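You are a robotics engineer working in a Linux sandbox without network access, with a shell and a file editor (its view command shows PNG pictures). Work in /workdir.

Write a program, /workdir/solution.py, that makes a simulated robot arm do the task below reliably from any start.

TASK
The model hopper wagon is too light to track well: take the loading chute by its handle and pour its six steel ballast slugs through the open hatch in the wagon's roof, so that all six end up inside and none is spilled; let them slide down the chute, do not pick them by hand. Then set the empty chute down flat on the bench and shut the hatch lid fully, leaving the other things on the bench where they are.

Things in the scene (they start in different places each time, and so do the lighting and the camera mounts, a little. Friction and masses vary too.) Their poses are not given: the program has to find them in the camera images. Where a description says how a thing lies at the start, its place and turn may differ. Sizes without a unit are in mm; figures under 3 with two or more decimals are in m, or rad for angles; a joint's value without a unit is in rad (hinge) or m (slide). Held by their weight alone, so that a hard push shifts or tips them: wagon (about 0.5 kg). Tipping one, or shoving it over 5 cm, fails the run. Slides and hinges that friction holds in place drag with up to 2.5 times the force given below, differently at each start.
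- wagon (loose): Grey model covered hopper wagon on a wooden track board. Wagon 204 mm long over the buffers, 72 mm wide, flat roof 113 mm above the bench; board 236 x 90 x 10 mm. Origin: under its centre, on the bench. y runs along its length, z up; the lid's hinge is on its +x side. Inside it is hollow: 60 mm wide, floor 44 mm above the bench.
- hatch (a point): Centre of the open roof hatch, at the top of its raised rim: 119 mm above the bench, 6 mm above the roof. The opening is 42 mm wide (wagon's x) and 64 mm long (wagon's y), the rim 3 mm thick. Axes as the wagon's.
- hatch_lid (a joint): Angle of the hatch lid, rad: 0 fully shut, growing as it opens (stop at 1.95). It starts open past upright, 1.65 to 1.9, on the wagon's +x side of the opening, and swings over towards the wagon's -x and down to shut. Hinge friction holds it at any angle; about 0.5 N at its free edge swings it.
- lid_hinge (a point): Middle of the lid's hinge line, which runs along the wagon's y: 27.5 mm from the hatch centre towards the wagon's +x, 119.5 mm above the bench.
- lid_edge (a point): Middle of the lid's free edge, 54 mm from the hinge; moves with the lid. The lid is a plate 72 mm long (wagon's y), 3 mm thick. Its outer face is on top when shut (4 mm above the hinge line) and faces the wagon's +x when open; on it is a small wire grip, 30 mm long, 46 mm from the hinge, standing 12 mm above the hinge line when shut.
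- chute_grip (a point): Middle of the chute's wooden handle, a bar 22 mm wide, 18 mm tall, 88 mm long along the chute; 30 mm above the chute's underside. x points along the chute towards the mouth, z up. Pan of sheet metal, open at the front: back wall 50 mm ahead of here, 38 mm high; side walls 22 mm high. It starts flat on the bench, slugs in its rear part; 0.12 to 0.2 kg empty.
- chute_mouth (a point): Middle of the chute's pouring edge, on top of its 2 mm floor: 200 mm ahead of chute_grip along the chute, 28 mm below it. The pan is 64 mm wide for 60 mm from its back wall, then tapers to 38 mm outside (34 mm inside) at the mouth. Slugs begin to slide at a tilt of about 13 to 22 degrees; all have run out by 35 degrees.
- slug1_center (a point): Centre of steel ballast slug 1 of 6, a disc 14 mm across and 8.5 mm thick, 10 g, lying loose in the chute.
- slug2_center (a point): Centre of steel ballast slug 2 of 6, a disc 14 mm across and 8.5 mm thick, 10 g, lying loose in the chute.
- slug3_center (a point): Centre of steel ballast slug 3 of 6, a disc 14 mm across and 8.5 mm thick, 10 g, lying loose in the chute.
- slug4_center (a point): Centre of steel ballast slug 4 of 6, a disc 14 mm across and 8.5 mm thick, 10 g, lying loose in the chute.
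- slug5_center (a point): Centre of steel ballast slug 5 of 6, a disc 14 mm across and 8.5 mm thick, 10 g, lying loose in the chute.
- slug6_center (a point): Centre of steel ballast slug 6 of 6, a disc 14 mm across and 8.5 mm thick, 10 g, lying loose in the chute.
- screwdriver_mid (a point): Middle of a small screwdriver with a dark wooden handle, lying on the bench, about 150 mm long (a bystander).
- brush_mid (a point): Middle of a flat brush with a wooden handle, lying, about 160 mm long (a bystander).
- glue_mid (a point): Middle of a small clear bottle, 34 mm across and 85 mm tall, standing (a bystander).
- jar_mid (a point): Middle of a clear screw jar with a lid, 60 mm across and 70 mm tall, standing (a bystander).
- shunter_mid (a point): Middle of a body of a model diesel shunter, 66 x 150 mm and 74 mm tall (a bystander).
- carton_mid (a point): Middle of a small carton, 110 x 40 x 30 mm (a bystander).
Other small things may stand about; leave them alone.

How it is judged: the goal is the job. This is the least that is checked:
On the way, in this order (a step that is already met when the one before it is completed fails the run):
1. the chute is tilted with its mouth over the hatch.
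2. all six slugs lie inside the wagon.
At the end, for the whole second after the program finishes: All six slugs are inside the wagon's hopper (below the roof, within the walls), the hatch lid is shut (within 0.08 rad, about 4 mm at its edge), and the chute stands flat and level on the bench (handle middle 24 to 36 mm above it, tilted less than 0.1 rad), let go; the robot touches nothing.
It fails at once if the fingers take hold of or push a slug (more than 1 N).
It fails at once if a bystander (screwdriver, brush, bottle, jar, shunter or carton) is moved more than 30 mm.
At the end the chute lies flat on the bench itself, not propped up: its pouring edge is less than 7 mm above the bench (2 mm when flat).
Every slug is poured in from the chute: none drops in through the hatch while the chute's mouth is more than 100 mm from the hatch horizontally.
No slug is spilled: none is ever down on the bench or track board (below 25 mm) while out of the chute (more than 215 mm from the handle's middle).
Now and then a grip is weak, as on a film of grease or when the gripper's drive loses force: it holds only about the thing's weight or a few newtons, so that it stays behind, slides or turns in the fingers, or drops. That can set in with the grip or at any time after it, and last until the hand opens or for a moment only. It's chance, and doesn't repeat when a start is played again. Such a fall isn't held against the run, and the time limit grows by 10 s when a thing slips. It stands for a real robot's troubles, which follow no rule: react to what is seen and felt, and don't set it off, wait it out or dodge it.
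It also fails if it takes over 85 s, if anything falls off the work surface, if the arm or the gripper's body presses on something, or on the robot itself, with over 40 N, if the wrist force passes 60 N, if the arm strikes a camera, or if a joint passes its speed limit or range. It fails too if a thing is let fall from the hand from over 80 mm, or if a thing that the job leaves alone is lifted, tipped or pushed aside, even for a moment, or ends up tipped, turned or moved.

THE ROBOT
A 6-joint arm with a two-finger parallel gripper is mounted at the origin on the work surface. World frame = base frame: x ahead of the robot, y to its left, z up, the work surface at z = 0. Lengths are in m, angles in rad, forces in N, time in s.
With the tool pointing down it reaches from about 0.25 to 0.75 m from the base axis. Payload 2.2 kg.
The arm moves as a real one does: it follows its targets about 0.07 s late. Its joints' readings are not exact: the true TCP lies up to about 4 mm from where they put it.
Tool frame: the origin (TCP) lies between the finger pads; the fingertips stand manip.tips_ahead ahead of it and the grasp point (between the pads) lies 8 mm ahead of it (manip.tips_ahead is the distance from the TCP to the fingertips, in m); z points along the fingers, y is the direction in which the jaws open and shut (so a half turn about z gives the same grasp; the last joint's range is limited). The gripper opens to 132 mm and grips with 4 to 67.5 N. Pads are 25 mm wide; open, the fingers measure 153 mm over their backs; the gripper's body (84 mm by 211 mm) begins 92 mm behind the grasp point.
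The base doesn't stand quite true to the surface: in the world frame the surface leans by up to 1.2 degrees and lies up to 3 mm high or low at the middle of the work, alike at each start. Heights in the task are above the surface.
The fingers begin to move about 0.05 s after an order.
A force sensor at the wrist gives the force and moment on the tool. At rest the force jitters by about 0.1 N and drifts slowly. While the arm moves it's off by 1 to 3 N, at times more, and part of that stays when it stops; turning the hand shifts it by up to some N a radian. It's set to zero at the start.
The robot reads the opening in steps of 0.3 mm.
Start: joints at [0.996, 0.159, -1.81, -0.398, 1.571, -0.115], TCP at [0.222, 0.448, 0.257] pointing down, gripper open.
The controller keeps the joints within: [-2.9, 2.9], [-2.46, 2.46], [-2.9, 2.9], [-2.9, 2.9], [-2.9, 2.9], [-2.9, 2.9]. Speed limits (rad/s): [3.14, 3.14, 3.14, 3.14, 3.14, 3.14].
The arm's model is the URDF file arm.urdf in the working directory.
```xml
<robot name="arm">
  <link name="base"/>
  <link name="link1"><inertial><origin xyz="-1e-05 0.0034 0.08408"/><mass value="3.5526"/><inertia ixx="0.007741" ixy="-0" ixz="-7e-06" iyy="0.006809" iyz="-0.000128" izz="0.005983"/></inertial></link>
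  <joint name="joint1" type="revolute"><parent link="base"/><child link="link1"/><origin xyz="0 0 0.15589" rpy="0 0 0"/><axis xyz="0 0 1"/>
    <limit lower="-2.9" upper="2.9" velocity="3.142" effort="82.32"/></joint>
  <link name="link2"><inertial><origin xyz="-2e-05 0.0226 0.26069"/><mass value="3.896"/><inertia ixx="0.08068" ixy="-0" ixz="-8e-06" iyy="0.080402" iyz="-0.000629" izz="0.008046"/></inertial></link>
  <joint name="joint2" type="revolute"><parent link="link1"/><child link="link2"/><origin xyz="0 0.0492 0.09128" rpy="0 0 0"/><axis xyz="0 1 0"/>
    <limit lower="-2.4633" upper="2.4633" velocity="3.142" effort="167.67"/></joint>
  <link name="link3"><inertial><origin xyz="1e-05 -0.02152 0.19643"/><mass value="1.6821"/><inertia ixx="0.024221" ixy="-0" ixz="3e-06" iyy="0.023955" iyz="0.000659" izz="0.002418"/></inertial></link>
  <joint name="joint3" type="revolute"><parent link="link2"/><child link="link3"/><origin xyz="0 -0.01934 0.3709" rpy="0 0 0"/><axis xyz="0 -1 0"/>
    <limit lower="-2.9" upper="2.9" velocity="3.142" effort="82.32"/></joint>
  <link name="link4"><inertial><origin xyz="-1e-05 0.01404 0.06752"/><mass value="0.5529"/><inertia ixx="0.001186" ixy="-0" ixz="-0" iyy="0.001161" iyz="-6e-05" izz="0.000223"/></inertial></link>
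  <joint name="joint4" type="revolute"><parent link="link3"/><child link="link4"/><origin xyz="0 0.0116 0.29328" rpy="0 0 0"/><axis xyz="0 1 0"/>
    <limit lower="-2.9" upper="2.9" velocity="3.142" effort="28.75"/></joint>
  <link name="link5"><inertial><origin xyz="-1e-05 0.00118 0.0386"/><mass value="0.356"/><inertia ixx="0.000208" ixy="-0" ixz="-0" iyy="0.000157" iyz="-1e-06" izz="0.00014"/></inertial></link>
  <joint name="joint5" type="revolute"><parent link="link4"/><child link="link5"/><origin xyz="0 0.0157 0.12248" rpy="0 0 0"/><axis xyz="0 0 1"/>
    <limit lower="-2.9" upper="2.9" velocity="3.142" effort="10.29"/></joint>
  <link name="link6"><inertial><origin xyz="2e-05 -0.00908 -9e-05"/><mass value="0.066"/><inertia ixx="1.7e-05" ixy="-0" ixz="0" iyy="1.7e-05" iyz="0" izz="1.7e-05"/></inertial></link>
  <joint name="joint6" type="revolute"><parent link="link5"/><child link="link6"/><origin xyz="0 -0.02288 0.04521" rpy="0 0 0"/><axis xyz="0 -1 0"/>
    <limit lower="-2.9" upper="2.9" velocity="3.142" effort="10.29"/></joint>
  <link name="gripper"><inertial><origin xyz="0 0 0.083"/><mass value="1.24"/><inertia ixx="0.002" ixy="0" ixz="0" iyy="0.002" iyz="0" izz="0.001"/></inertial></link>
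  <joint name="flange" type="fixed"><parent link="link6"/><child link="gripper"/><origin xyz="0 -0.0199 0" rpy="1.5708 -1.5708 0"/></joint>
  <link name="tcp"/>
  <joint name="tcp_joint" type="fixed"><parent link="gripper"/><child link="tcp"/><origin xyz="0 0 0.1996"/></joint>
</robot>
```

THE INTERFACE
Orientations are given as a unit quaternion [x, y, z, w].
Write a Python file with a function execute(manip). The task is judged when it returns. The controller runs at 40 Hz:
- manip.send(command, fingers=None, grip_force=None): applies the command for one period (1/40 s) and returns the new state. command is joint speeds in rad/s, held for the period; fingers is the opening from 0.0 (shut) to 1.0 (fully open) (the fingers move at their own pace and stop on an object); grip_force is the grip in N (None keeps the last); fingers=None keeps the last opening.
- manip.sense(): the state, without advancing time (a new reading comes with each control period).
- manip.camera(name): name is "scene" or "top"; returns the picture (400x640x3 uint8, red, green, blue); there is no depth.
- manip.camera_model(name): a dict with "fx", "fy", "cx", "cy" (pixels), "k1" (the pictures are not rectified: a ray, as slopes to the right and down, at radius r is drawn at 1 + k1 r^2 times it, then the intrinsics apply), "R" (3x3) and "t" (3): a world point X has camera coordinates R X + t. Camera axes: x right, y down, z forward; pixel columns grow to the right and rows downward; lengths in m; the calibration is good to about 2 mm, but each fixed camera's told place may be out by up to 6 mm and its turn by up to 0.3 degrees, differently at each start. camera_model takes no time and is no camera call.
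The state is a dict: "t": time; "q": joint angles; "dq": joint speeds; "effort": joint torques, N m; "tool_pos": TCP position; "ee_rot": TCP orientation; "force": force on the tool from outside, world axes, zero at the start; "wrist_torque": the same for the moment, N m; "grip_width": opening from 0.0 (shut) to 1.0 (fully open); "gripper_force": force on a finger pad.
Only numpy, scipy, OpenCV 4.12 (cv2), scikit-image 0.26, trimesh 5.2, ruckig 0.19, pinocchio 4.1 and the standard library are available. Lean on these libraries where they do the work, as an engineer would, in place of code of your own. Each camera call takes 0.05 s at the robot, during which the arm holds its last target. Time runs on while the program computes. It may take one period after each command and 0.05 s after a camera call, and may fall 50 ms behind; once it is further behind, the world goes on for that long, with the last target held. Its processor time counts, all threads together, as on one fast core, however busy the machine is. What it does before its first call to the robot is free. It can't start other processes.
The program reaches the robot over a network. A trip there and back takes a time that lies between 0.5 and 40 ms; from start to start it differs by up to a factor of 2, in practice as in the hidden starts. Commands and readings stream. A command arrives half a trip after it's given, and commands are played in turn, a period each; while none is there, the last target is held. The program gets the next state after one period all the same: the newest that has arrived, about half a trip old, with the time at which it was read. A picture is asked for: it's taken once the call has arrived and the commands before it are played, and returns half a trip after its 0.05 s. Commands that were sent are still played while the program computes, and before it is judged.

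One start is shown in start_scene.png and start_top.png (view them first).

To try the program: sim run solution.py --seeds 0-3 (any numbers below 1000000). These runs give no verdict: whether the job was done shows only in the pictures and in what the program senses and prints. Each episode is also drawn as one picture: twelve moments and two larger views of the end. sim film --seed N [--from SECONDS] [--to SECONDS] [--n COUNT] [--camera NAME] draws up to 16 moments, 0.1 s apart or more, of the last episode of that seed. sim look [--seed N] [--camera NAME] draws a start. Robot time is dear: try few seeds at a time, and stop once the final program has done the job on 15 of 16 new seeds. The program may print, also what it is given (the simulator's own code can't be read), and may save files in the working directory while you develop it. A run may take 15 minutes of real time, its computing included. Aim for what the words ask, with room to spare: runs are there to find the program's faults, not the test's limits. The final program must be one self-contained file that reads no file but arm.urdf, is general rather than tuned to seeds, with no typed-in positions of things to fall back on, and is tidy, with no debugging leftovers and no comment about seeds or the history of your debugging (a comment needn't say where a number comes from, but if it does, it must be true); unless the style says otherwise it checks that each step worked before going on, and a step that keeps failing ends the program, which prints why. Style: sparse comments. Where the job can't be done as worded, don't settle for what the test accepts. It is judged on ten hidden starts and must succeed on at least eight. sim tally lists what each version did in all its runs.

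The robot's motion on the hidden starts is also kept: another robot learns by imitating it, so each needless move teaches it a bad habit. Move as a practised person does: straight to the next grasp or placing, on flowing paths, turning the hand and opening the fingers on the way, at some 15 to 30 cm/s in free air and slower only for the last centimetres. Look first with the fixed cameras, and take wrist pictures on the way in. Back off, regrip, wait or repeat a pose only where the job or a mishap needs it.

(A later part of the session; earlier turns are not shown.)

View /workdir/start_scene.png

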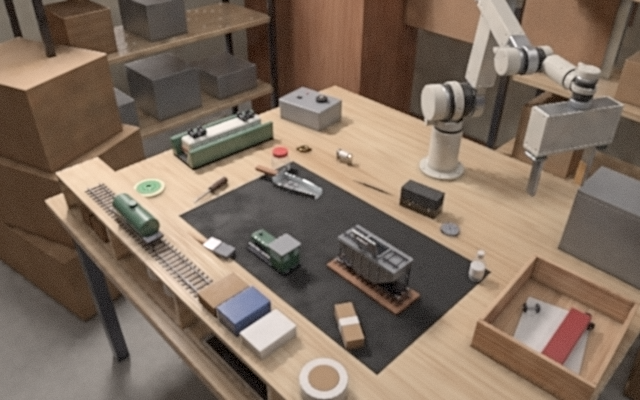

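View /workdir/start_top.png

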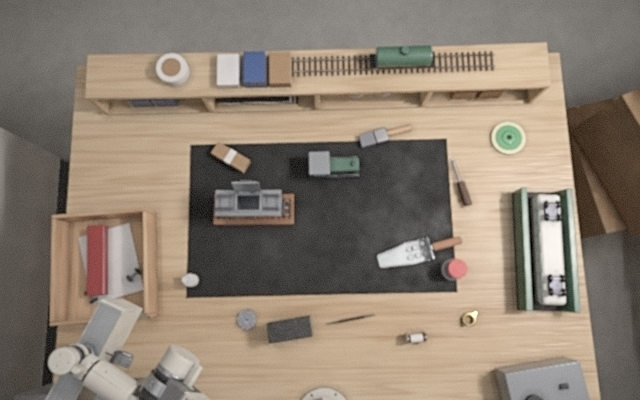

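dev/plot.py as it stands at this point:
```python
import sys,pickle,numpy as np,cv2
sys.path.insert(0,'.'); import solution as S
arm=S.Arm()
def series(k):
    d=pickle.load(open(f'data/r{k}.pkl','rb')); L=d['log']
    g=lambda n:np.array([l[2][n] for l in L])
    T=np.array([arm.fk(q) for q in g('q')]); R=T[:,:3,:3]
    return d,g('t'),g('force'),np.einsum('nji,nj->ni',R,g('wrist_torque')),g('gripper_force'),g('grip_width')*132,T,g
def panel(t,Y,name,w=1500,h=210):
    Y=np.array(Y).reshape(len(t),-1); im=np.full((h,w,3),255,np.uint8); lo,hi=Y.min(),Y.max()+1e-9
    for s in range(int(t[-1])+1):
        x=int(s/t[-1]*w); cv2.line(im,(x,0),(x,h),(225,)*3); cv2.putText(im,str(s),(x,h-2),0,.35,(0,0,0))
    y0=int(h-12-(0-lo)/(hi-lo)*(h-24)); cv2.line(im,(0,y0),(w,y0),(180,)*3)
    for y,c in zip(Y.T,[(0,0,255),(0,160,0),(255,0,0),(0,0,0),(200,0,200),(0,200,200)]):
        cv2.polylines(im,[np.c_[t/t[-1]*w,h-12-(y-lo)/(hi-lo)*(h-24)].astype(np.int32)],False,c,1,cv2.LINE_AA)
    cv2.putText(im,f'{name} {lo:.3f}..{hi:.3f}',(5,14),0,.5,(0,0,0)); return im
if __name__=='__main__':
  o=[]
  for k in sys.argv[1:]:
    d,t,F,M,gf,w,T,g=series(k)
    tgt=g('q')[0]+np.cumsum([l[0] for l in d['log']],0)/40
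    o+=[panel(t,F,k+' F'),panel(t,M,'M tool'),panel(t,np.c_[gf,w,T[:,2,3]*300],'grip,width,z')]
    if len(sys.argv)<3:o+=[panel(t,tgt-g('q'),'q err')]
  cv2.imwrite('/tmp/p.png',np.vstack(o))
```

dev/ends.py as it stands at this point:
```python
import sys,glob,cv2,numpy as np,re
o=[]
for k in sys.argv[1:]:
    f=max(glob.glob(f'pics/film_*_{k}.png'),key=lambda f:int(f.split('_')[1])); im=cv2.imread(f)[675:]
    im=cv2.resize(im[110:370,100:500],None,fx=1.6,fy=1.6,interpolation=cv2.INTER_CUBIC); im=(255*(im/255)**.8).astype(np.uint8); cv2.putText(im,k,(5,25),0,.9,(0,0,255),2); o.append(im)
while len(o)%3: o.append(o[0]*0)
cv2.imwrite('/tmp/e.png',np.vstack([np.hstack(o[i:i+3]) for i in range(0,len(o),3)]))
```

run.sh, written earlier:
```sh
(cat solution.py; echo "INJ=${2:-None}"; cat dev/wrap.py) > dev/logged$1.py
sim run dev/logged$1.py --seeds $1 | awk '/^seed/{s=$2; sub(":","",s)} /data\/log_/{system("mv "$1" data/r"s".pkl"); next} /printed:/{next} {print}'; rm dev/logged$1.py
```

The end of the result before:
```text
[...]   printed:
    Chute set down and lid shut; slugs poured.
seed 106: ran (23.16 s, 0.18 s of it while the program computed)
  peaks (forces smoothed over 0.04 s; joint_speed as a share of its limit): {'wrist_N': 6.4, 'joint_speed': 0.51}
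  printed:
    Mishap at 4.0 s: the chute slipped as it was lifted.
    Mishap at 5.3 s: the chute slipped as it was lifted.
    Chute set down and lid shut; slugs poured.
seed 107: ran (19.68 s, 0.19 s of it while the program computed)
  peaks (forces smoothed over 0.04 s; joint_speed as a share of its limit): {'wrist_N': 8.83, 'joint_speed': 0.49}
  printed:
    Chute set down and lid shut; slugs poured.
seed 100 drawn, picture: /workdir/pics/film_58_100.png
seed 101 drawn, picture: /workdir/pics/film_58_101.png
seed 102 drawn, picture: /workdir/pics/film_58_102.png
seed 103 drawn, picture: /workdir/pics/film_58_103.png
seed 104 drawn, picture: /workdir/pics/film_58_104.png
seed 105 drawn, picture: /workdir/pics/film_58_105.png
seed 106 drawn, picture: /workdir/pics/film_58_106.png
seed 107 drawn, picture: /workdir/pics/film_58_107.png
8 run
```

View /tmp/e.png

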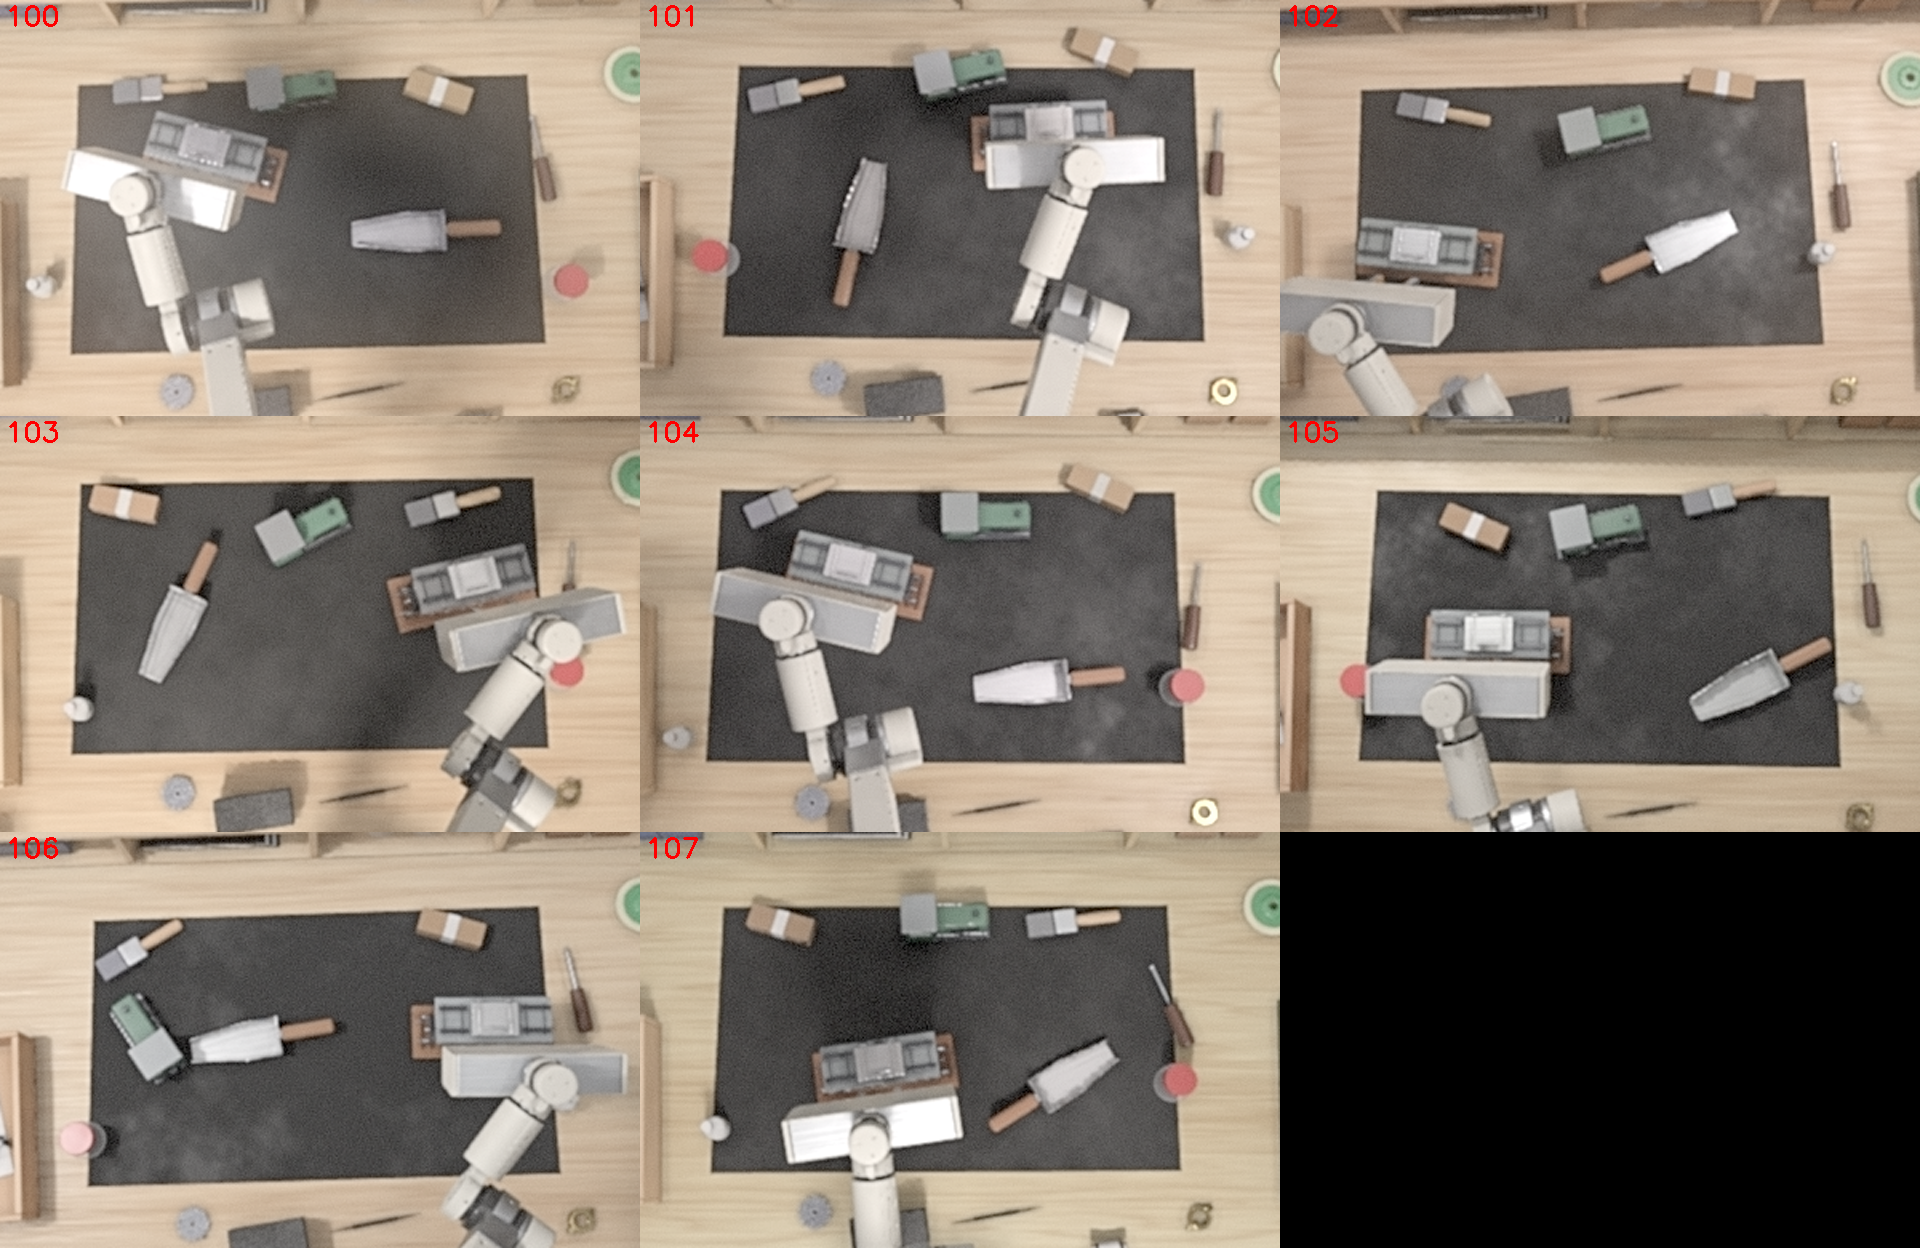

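```bash
cd /workdir; sim film --seed 106 --from 0 --to 8 --n 12 --camera top
```

View /workdir/pics/film_58_106.png

```text
picture: /workdir/pics/part_3_106.png
```

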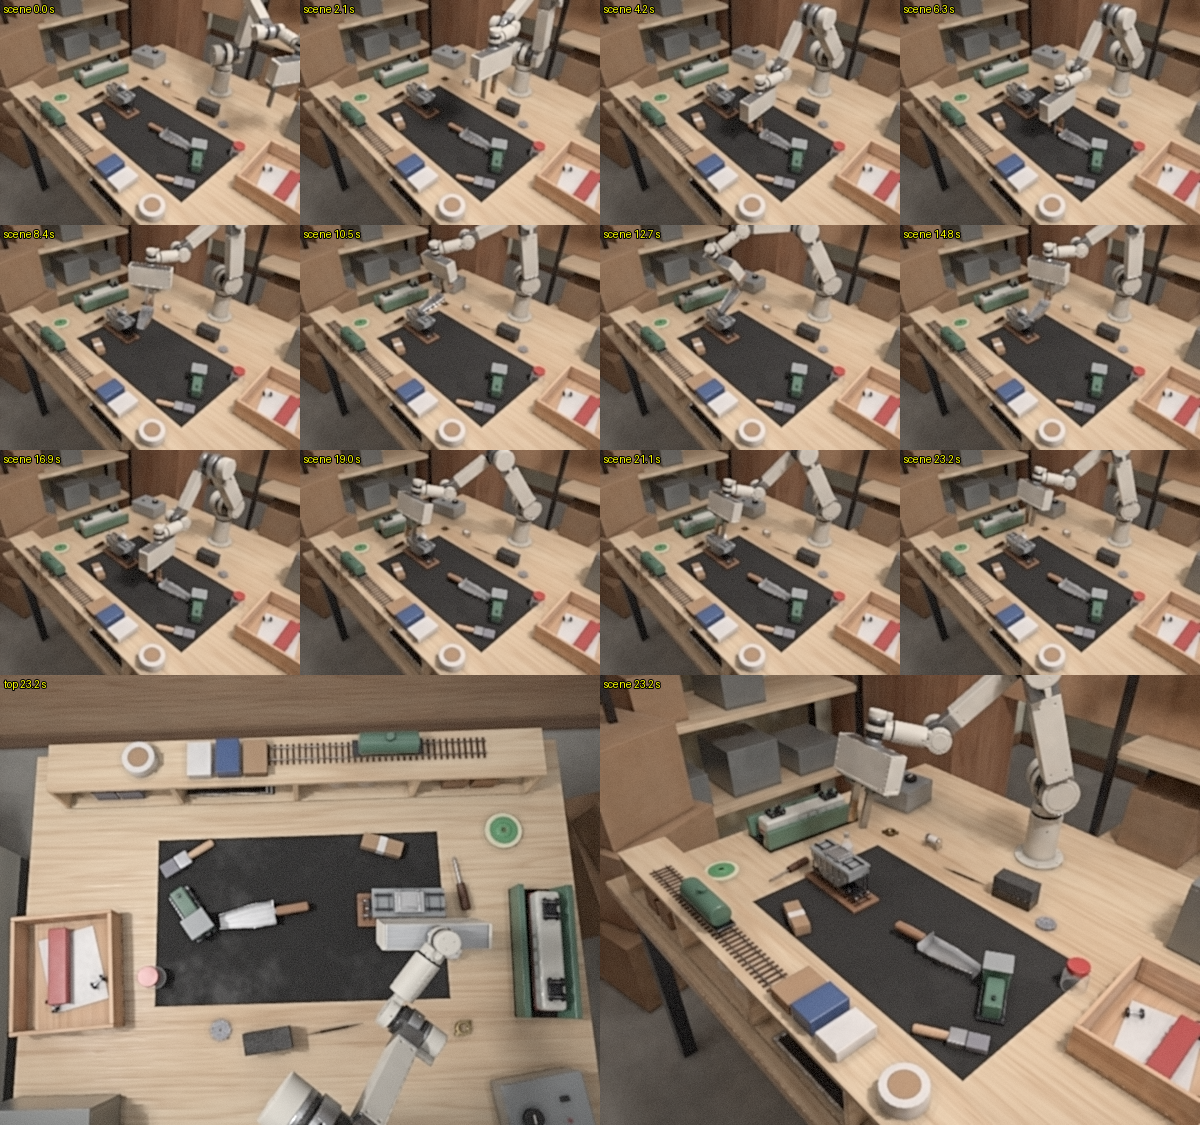

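```bash
cd /workdir; python - <<'E'
import sys; sys.path.insert(0,'dev'); from plot import *
d,t,F,M,gf,w,T,g=series(23); print([(round(float(a),2),round(float(b),1)) for a,b in zip(t,gf) if 4.6<a<5.3])
E
sim run solution.py --seeds 108-115 | grep -v drawn; python dev/ends.py 108 109 110 111 112 113 114 115
python - <<'E'
import glob,cv2,numpy as np
o=[]
for k in range(100,116):
    im=cv2.imread(max(glob.glob(f'/workdir/pics/film_*_{k}.png')))[675:,600:]
    im=cv2.resize(im[130:400,130:500],None,fx=1.35,fy=1.35,interpolation=cv2.INTER_CUBIC); im=(255*(im/255)**.75).astype(np.uint8); cv2.putText(im,str(k),(5,25),0,.8,(0,0,255),2); o.append(im)
cv2.imwrite('/tmp/z.png',np.vstack([np.hstack(o[i:i+4]) for i in range(0,16,4)]))
E
```

View /tmp/e.png

View /tmp/z.png

```text
[(4.61, 0.0), (4.63, 0.0), (4.66, 0.0), (4.68, 0.0), (4.71, 0.0), (4.73, 0.0), (4.76, 65.0), (4.89, 65.0), (4.92, 65.0), (4.94, 48.7), (4.97, 25.1), (4.99, 19.8), (5.02, 18.2), (5.04, 17.7), (5.07, 17.5), (5.09, 17.5), (5.12, 17.5), (5.14, 17.4), (5.17, 17.4), (5.19, 17.4), (5.22, 17.4), (5.24, 17.4), (5.27, 0.0), (5.29, 0.0)]
seed 108: ran (25.48 s, 0.32 s of it while the program computed)
  peaks (forces smoothed over 0.04 s; joint_speed as a share of its limit): {'wrist_N': 9.35, 'joint_speed': 0.78}
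  printed:
    The chute dipped in the fingers on the way to the hatch.
    Chute set down and lid shut; slugs may have been spilled in a slip.
seed 109: ran (19.73 s, 0.17 s of it while the program computed)
  peaks (forces smoothed over 0.04 s; joint_speed as a share of its limit): {'wrist_N': 6.27, 'joint_speed': 0.61}
  printed:
    Chute set down and lid shut; slugs poured.
seed 110: ran (20.41 s, 0.18 s of it while the program computed)
  peaks (forces smoothed over 0.04 s; joint_speed as a share of its limit): {'wrist_N': 8.64, 'joint_speed': 0.53}
  printed:
    Chute set down and lid shut; slugs poured.
seed 111: ran (20.99 s, 0.21 s of it while the program computed)
  peaks (forces smoothed over 0.04 s; joint_speed as a share of its limit): {'wrist_N': 7.54, 'joint_speed': 0.55}
  printed:
    Chute set down and lid shut; slugs poured.
seed 112: ran (24.47 s, 0.14 s of it while the program computed)
  peaks (forces smoothed over 0.04 s; joint_speed as a share of its limit): {'wrist_N': 9.28, 'joint_speed': 0.64}
  printed:
    Chute set down and lid shut; slugs poured.
seed 113: ran (20.26 s, 0.16 s of it while the program computed)
  peaks (forces smoothed over 0.04 s; joint_speed as a share of its limit): {'wrist_N': 8.85, 'joint_speed': 0.56}
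  printed:
    Chute set down and lid shut; slugs poured.
seed 114: ran (28.0 s, 0.12 s of it while the program computed)
  peaks (forces smoothed over 0.04 s; joint_speed as a share of its limit): {'wrist_N': 7.65, 'joint_speed': 0.72}
  printed:
    Mishap at 3.6 s: the chute slipped as it was lifted.
    The lid is not shut yet.
    The lid is not shut yet.
    The lid is not shut yet.
    Stopped: the lid does not shut.
seed 115: ran (19.23 s, 0.16 s of it while the program computed)
  peaks (forces smoothed over 0.04 s; joint_speed as a share of its limit): {'wrist_N': 8.82, 'joint_speed': 0.51}
  printed:
    Chute set down and lid shut; slugs poured.
8 run
```

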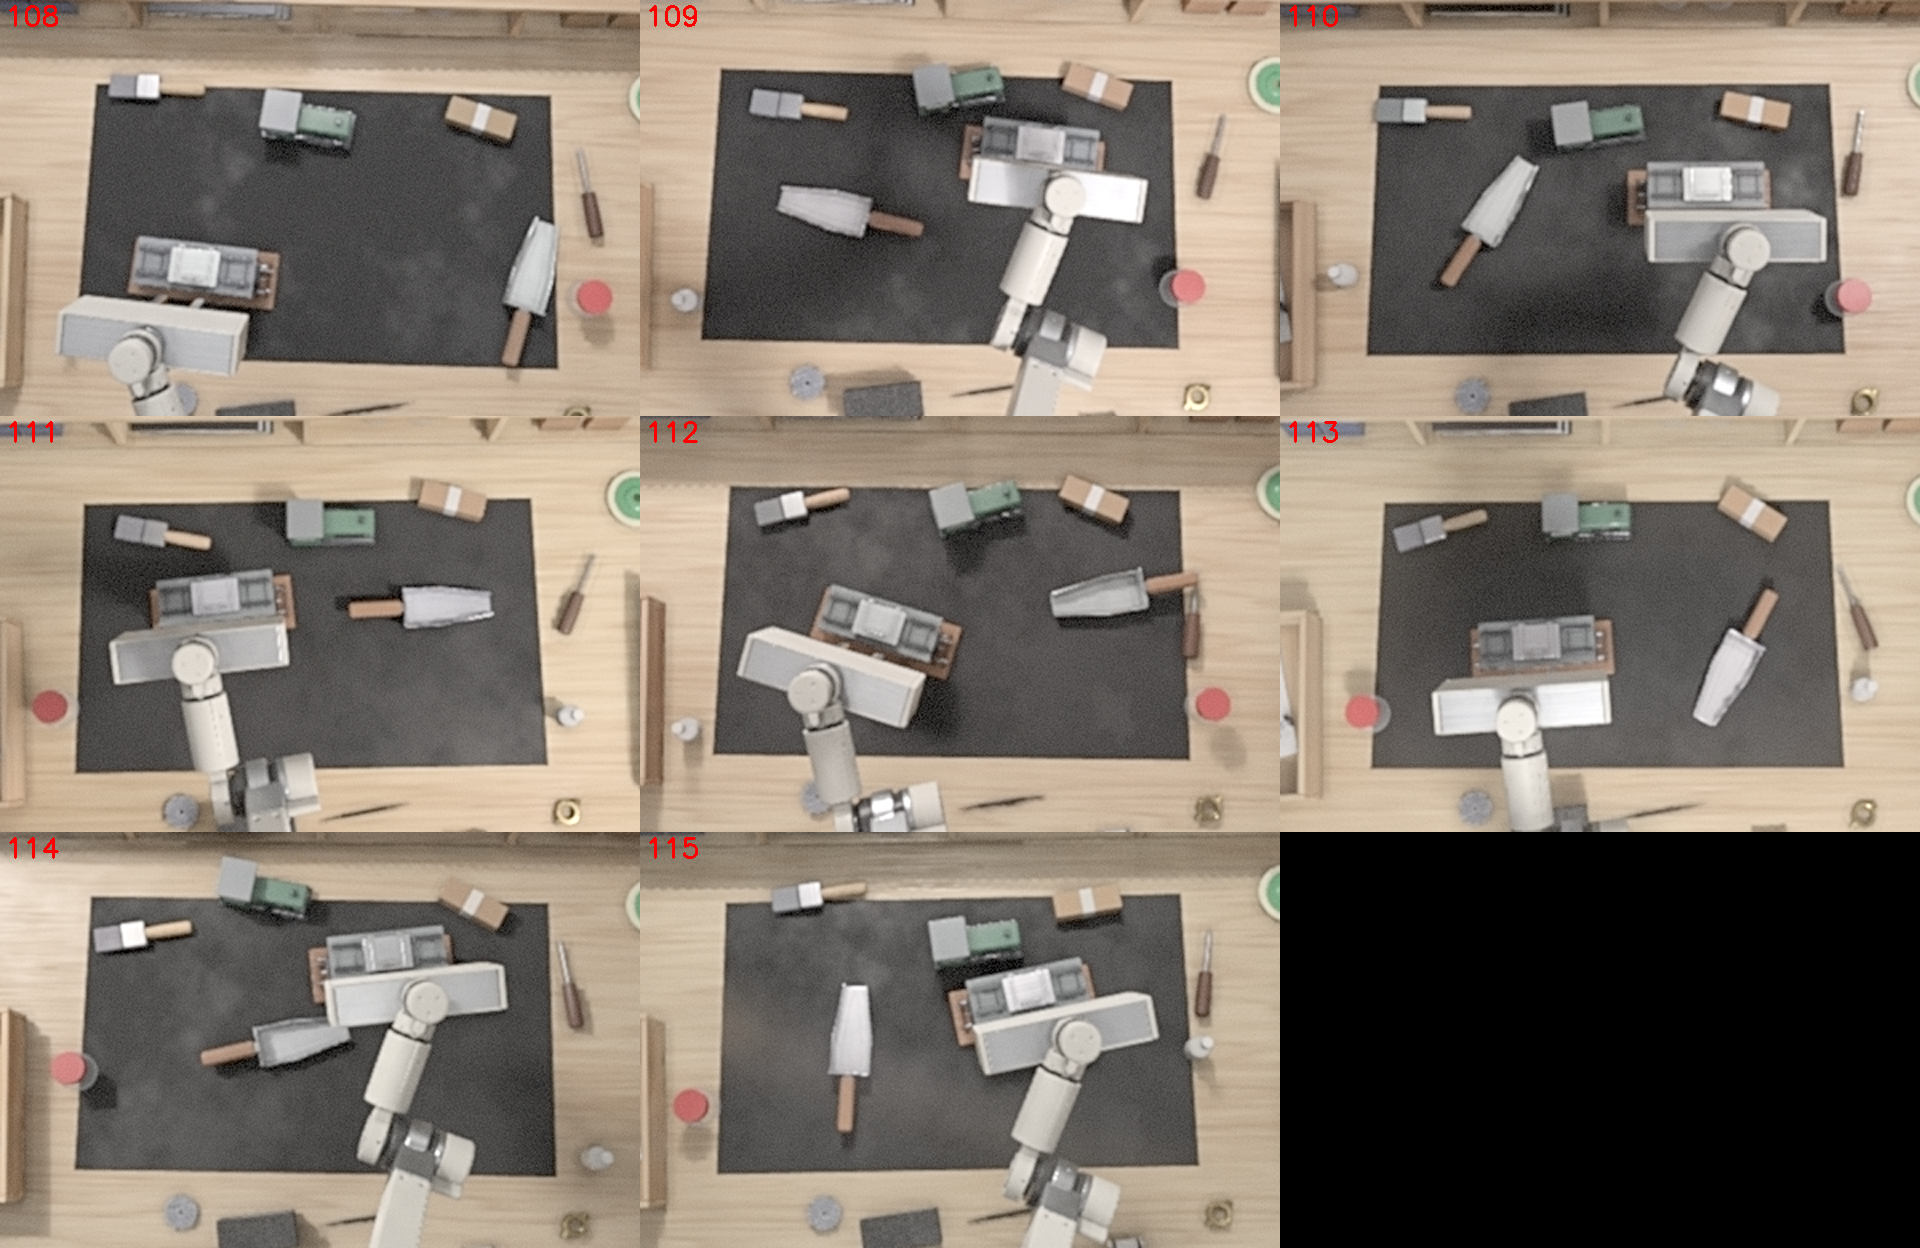

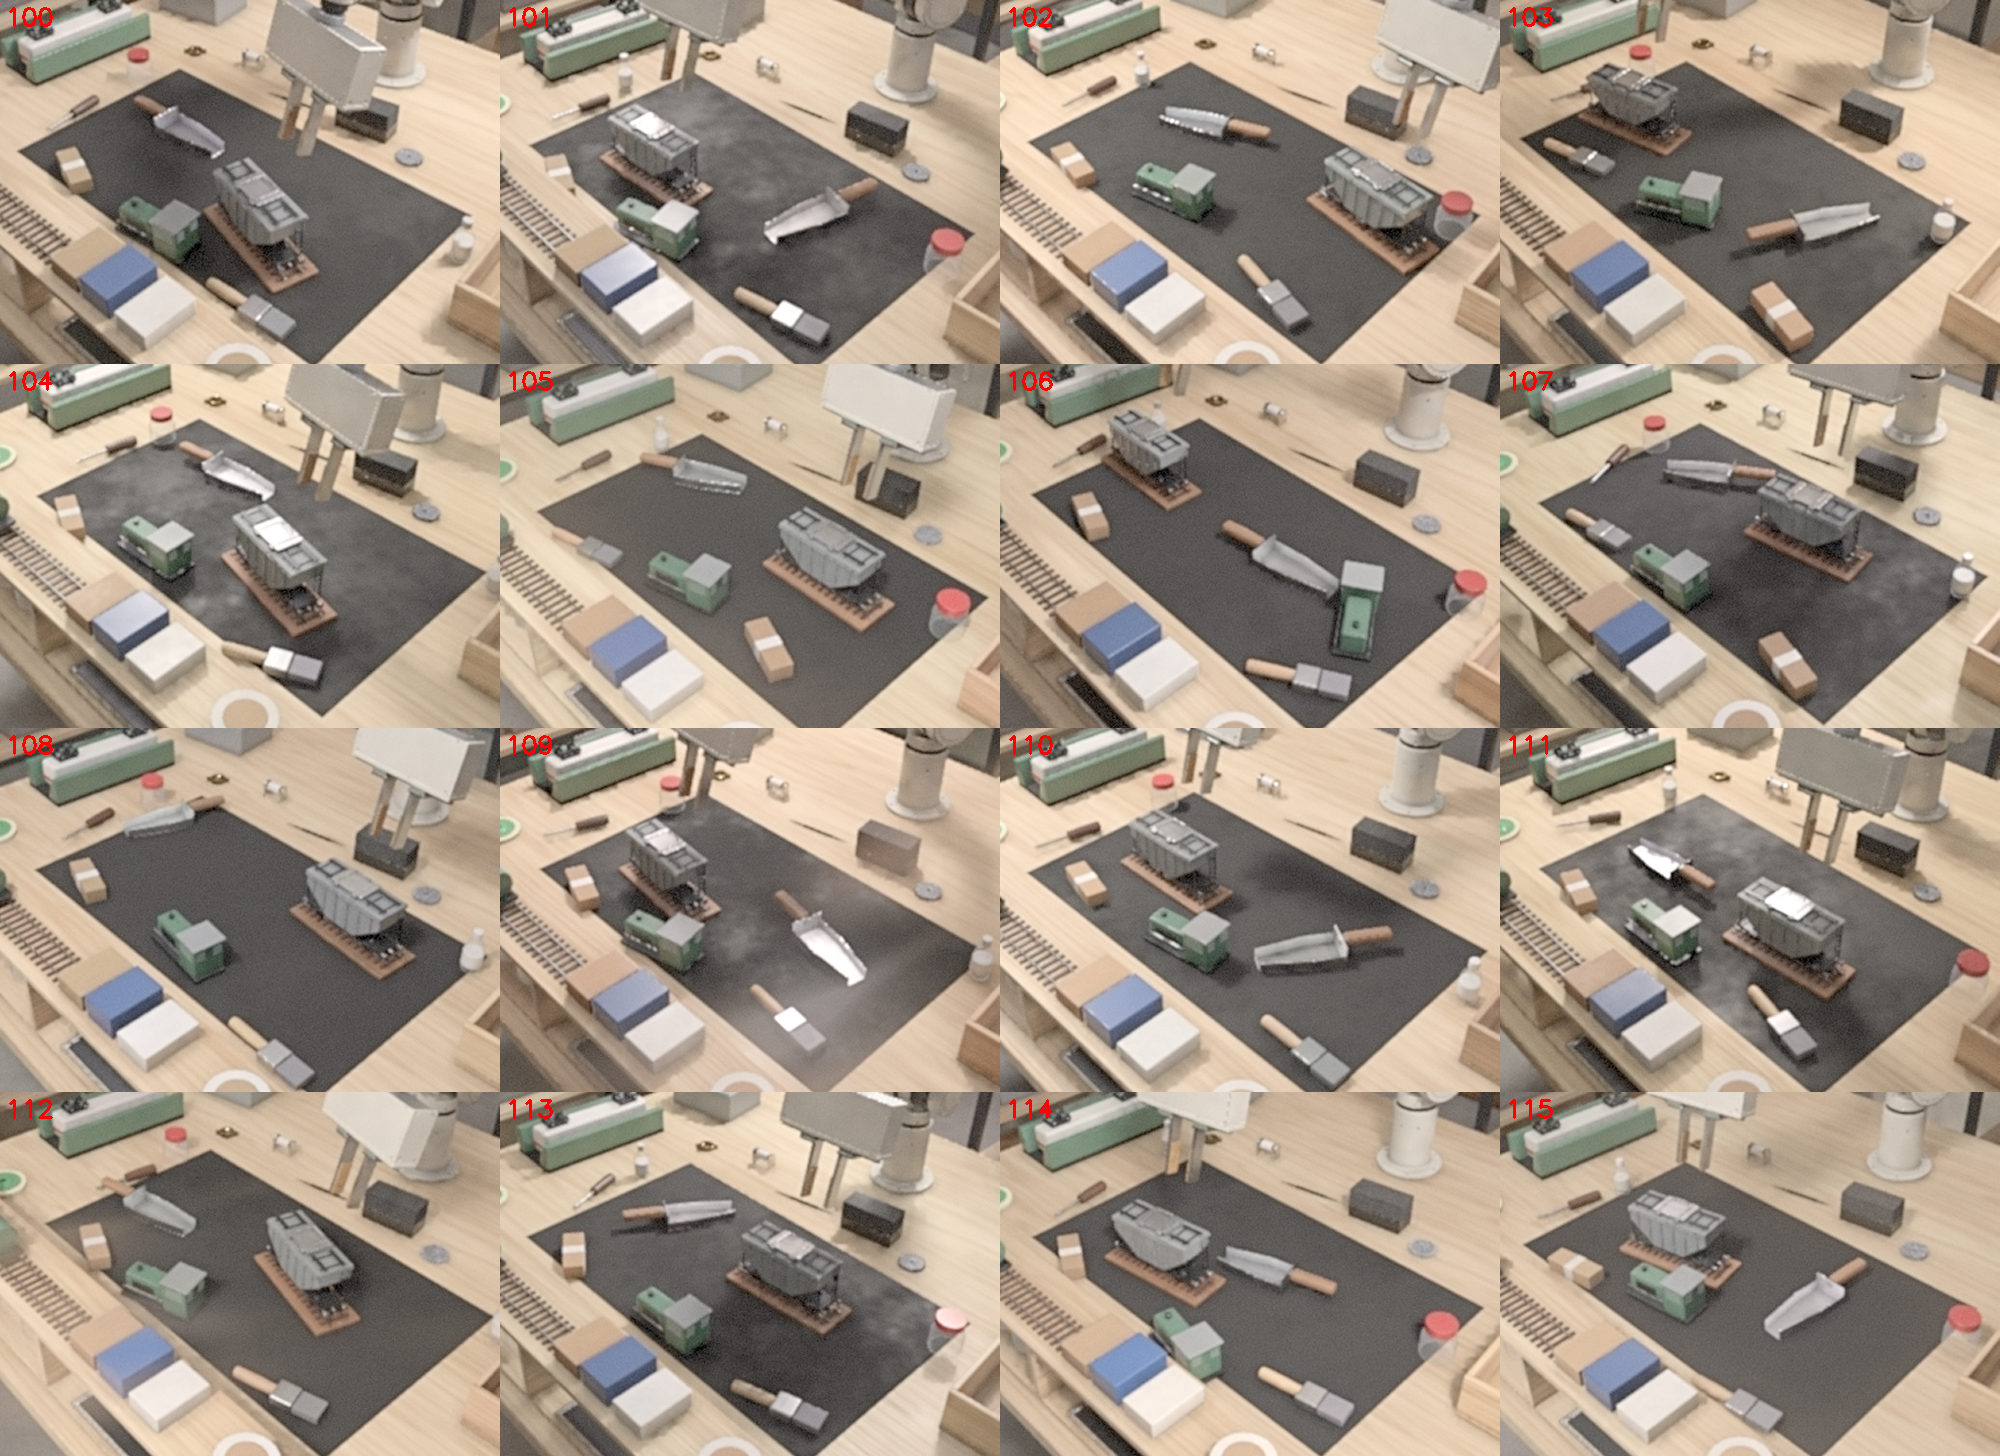

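```bash
cd /workdir; bash dev/run.sh 114 | tail -8; sim film --seed 108 --from 4.5 --to 9 --n 16 --camera top; f=$(sim look --seed 112 --camera top | awk '{print $2}'); python - <<E
import cv2,numpy as np,glob
a=cv2.resize(cv2.imread('$f')[130:260,370:510],None,fx=5,fy=5,interpolation=cv2.INTER_CUBIC)
b=cv2.imread(max(glob.glob('pics/film_*_112.png')))[675:,:600]
b=cv2.resize(b[170:300,370:510],None,fx=5,fy=5,interpolation=cv2.INTER_CUBIC)
c=cv2.resize(cv2.imread(max(glob.glob('pics/film_*_108.png')))[675:],None,fx=1.6,fy=1.6,interpolation=cv2.INTER_CUBIC)
t=np.hstack([a,b]); cv2.imwrite('/tmp/z.png',np.vstack([np.pad(t,((0,0),(0,c.shape[1]-t.shape[1]),(0,0))),c]))
E
cat > dev/lid.py <<'E'
import sys,glob; sys.path.insert(0,'dev'); from plot import *
np.set_printoptions(precision=2,suppress=True,linewidth=220)
for k in [2,3,4,5,6,7,8,9,10,11,12,13,14,15,16,17,18,19,20,21,22,23,114]:
  d=pickle.load(open(f'data/r{k}.pkl','rb')); P=d['pics']; L=d['log']; sc=S.Scene(arm,None,d['models']); sc.x=d['x']
  out=[]
  for i in (len(P)-2,0):
    im={p[1]:p[2].astype(np.float32) for p in P[i:i+2]}; q=L[-1 if i else 0][2]['q']
    bl=S.placed(sc.wagon(),S.WAGON_BOXES)+arm.boxes(q); A=np.arange(0,1.96,.05)
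    s=np.array([sc.match(im,sc.wagon()@S.lid_frame(a),lambda e:S.LID_EDGES,bl,0) for a in A])
    out+=[A[s.argmax()],s[:4].max(),s[6:].max()]
  print(k,np.array(out))
E
python dev/lid.py
```

View /tmp/z.png

```text
      track_wagon 18.0 [ 1.  -1.7  0.1  4.5]
    The lid is not shut yet.
      track_wagon 21.6 [ 0.1 -0.3  0.1  3.4]
    The lid is not shut yet.
      track_wagon 25.2 [-0.1 -0.3  0.1 -0.8]
    Stopped: the lid does not shut.
seed 114 drawn, picture: /workdir/pics/film_67_114.png
1 run
picture: /workdir/pics/part_4_108.png
2 [0.05 0.55 0.34 1.75 0.37 0.43]
3 [0.   0.42 0.34 1.85 0.32 0.39]
4 [0.05 0.51 0.3  1.95 0.29 0.5 ]
5 [0.05 0.46 0.37 1.9  0.31 0.4 ]
6 [0.05 0.54 0.34 1.75 0.31 0.48]
7 [0.05 0.53 0.34 1.85 0.28 0.42]
8 [0.05 0.58 0.31 1.8  0.31 0.51]
9 [0.05 0.42 0.28 1.7  0.28 0.43]
10 [0.15 0.47 0.4  1.85 0.32 0.47]
11 [0.15 0.48 0.37 1.7  0.26 0.5 ]
12 [0.05 0.49 0.39 1.8  0.34 0.51]
13 [0.   0.52 0.34 1.8  0.37 0.41]
14 [0.05 0.44 0.3  1.9  0.25 0.45]
15 [0.   0.55 0.35 1.75 0.25 0.42]
16 [0.05 0.38 0.33 1.7  0.31 0.5 ]
17 [0.   0.54 0.39 1.7  0.32 0.44]
18 [0.05 0.35 0.32 1.9  0.3  0.5 ]
19 [0.05 0.58 0.37 1.7  0.31 0.46]
20 [0.   0.46 0.29 1.7  0.26 0.45]
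21 [0.1  0.48 0.36 1.65 0.28 0.44]
22 [0.05 0.42 0.36 1.8  0.27 0.43]
23 [0.05 0.58 0.32 1.6  0.26 0.48]
114 [1.4  0.32 0.33 1.7  0.32 0.35]
```

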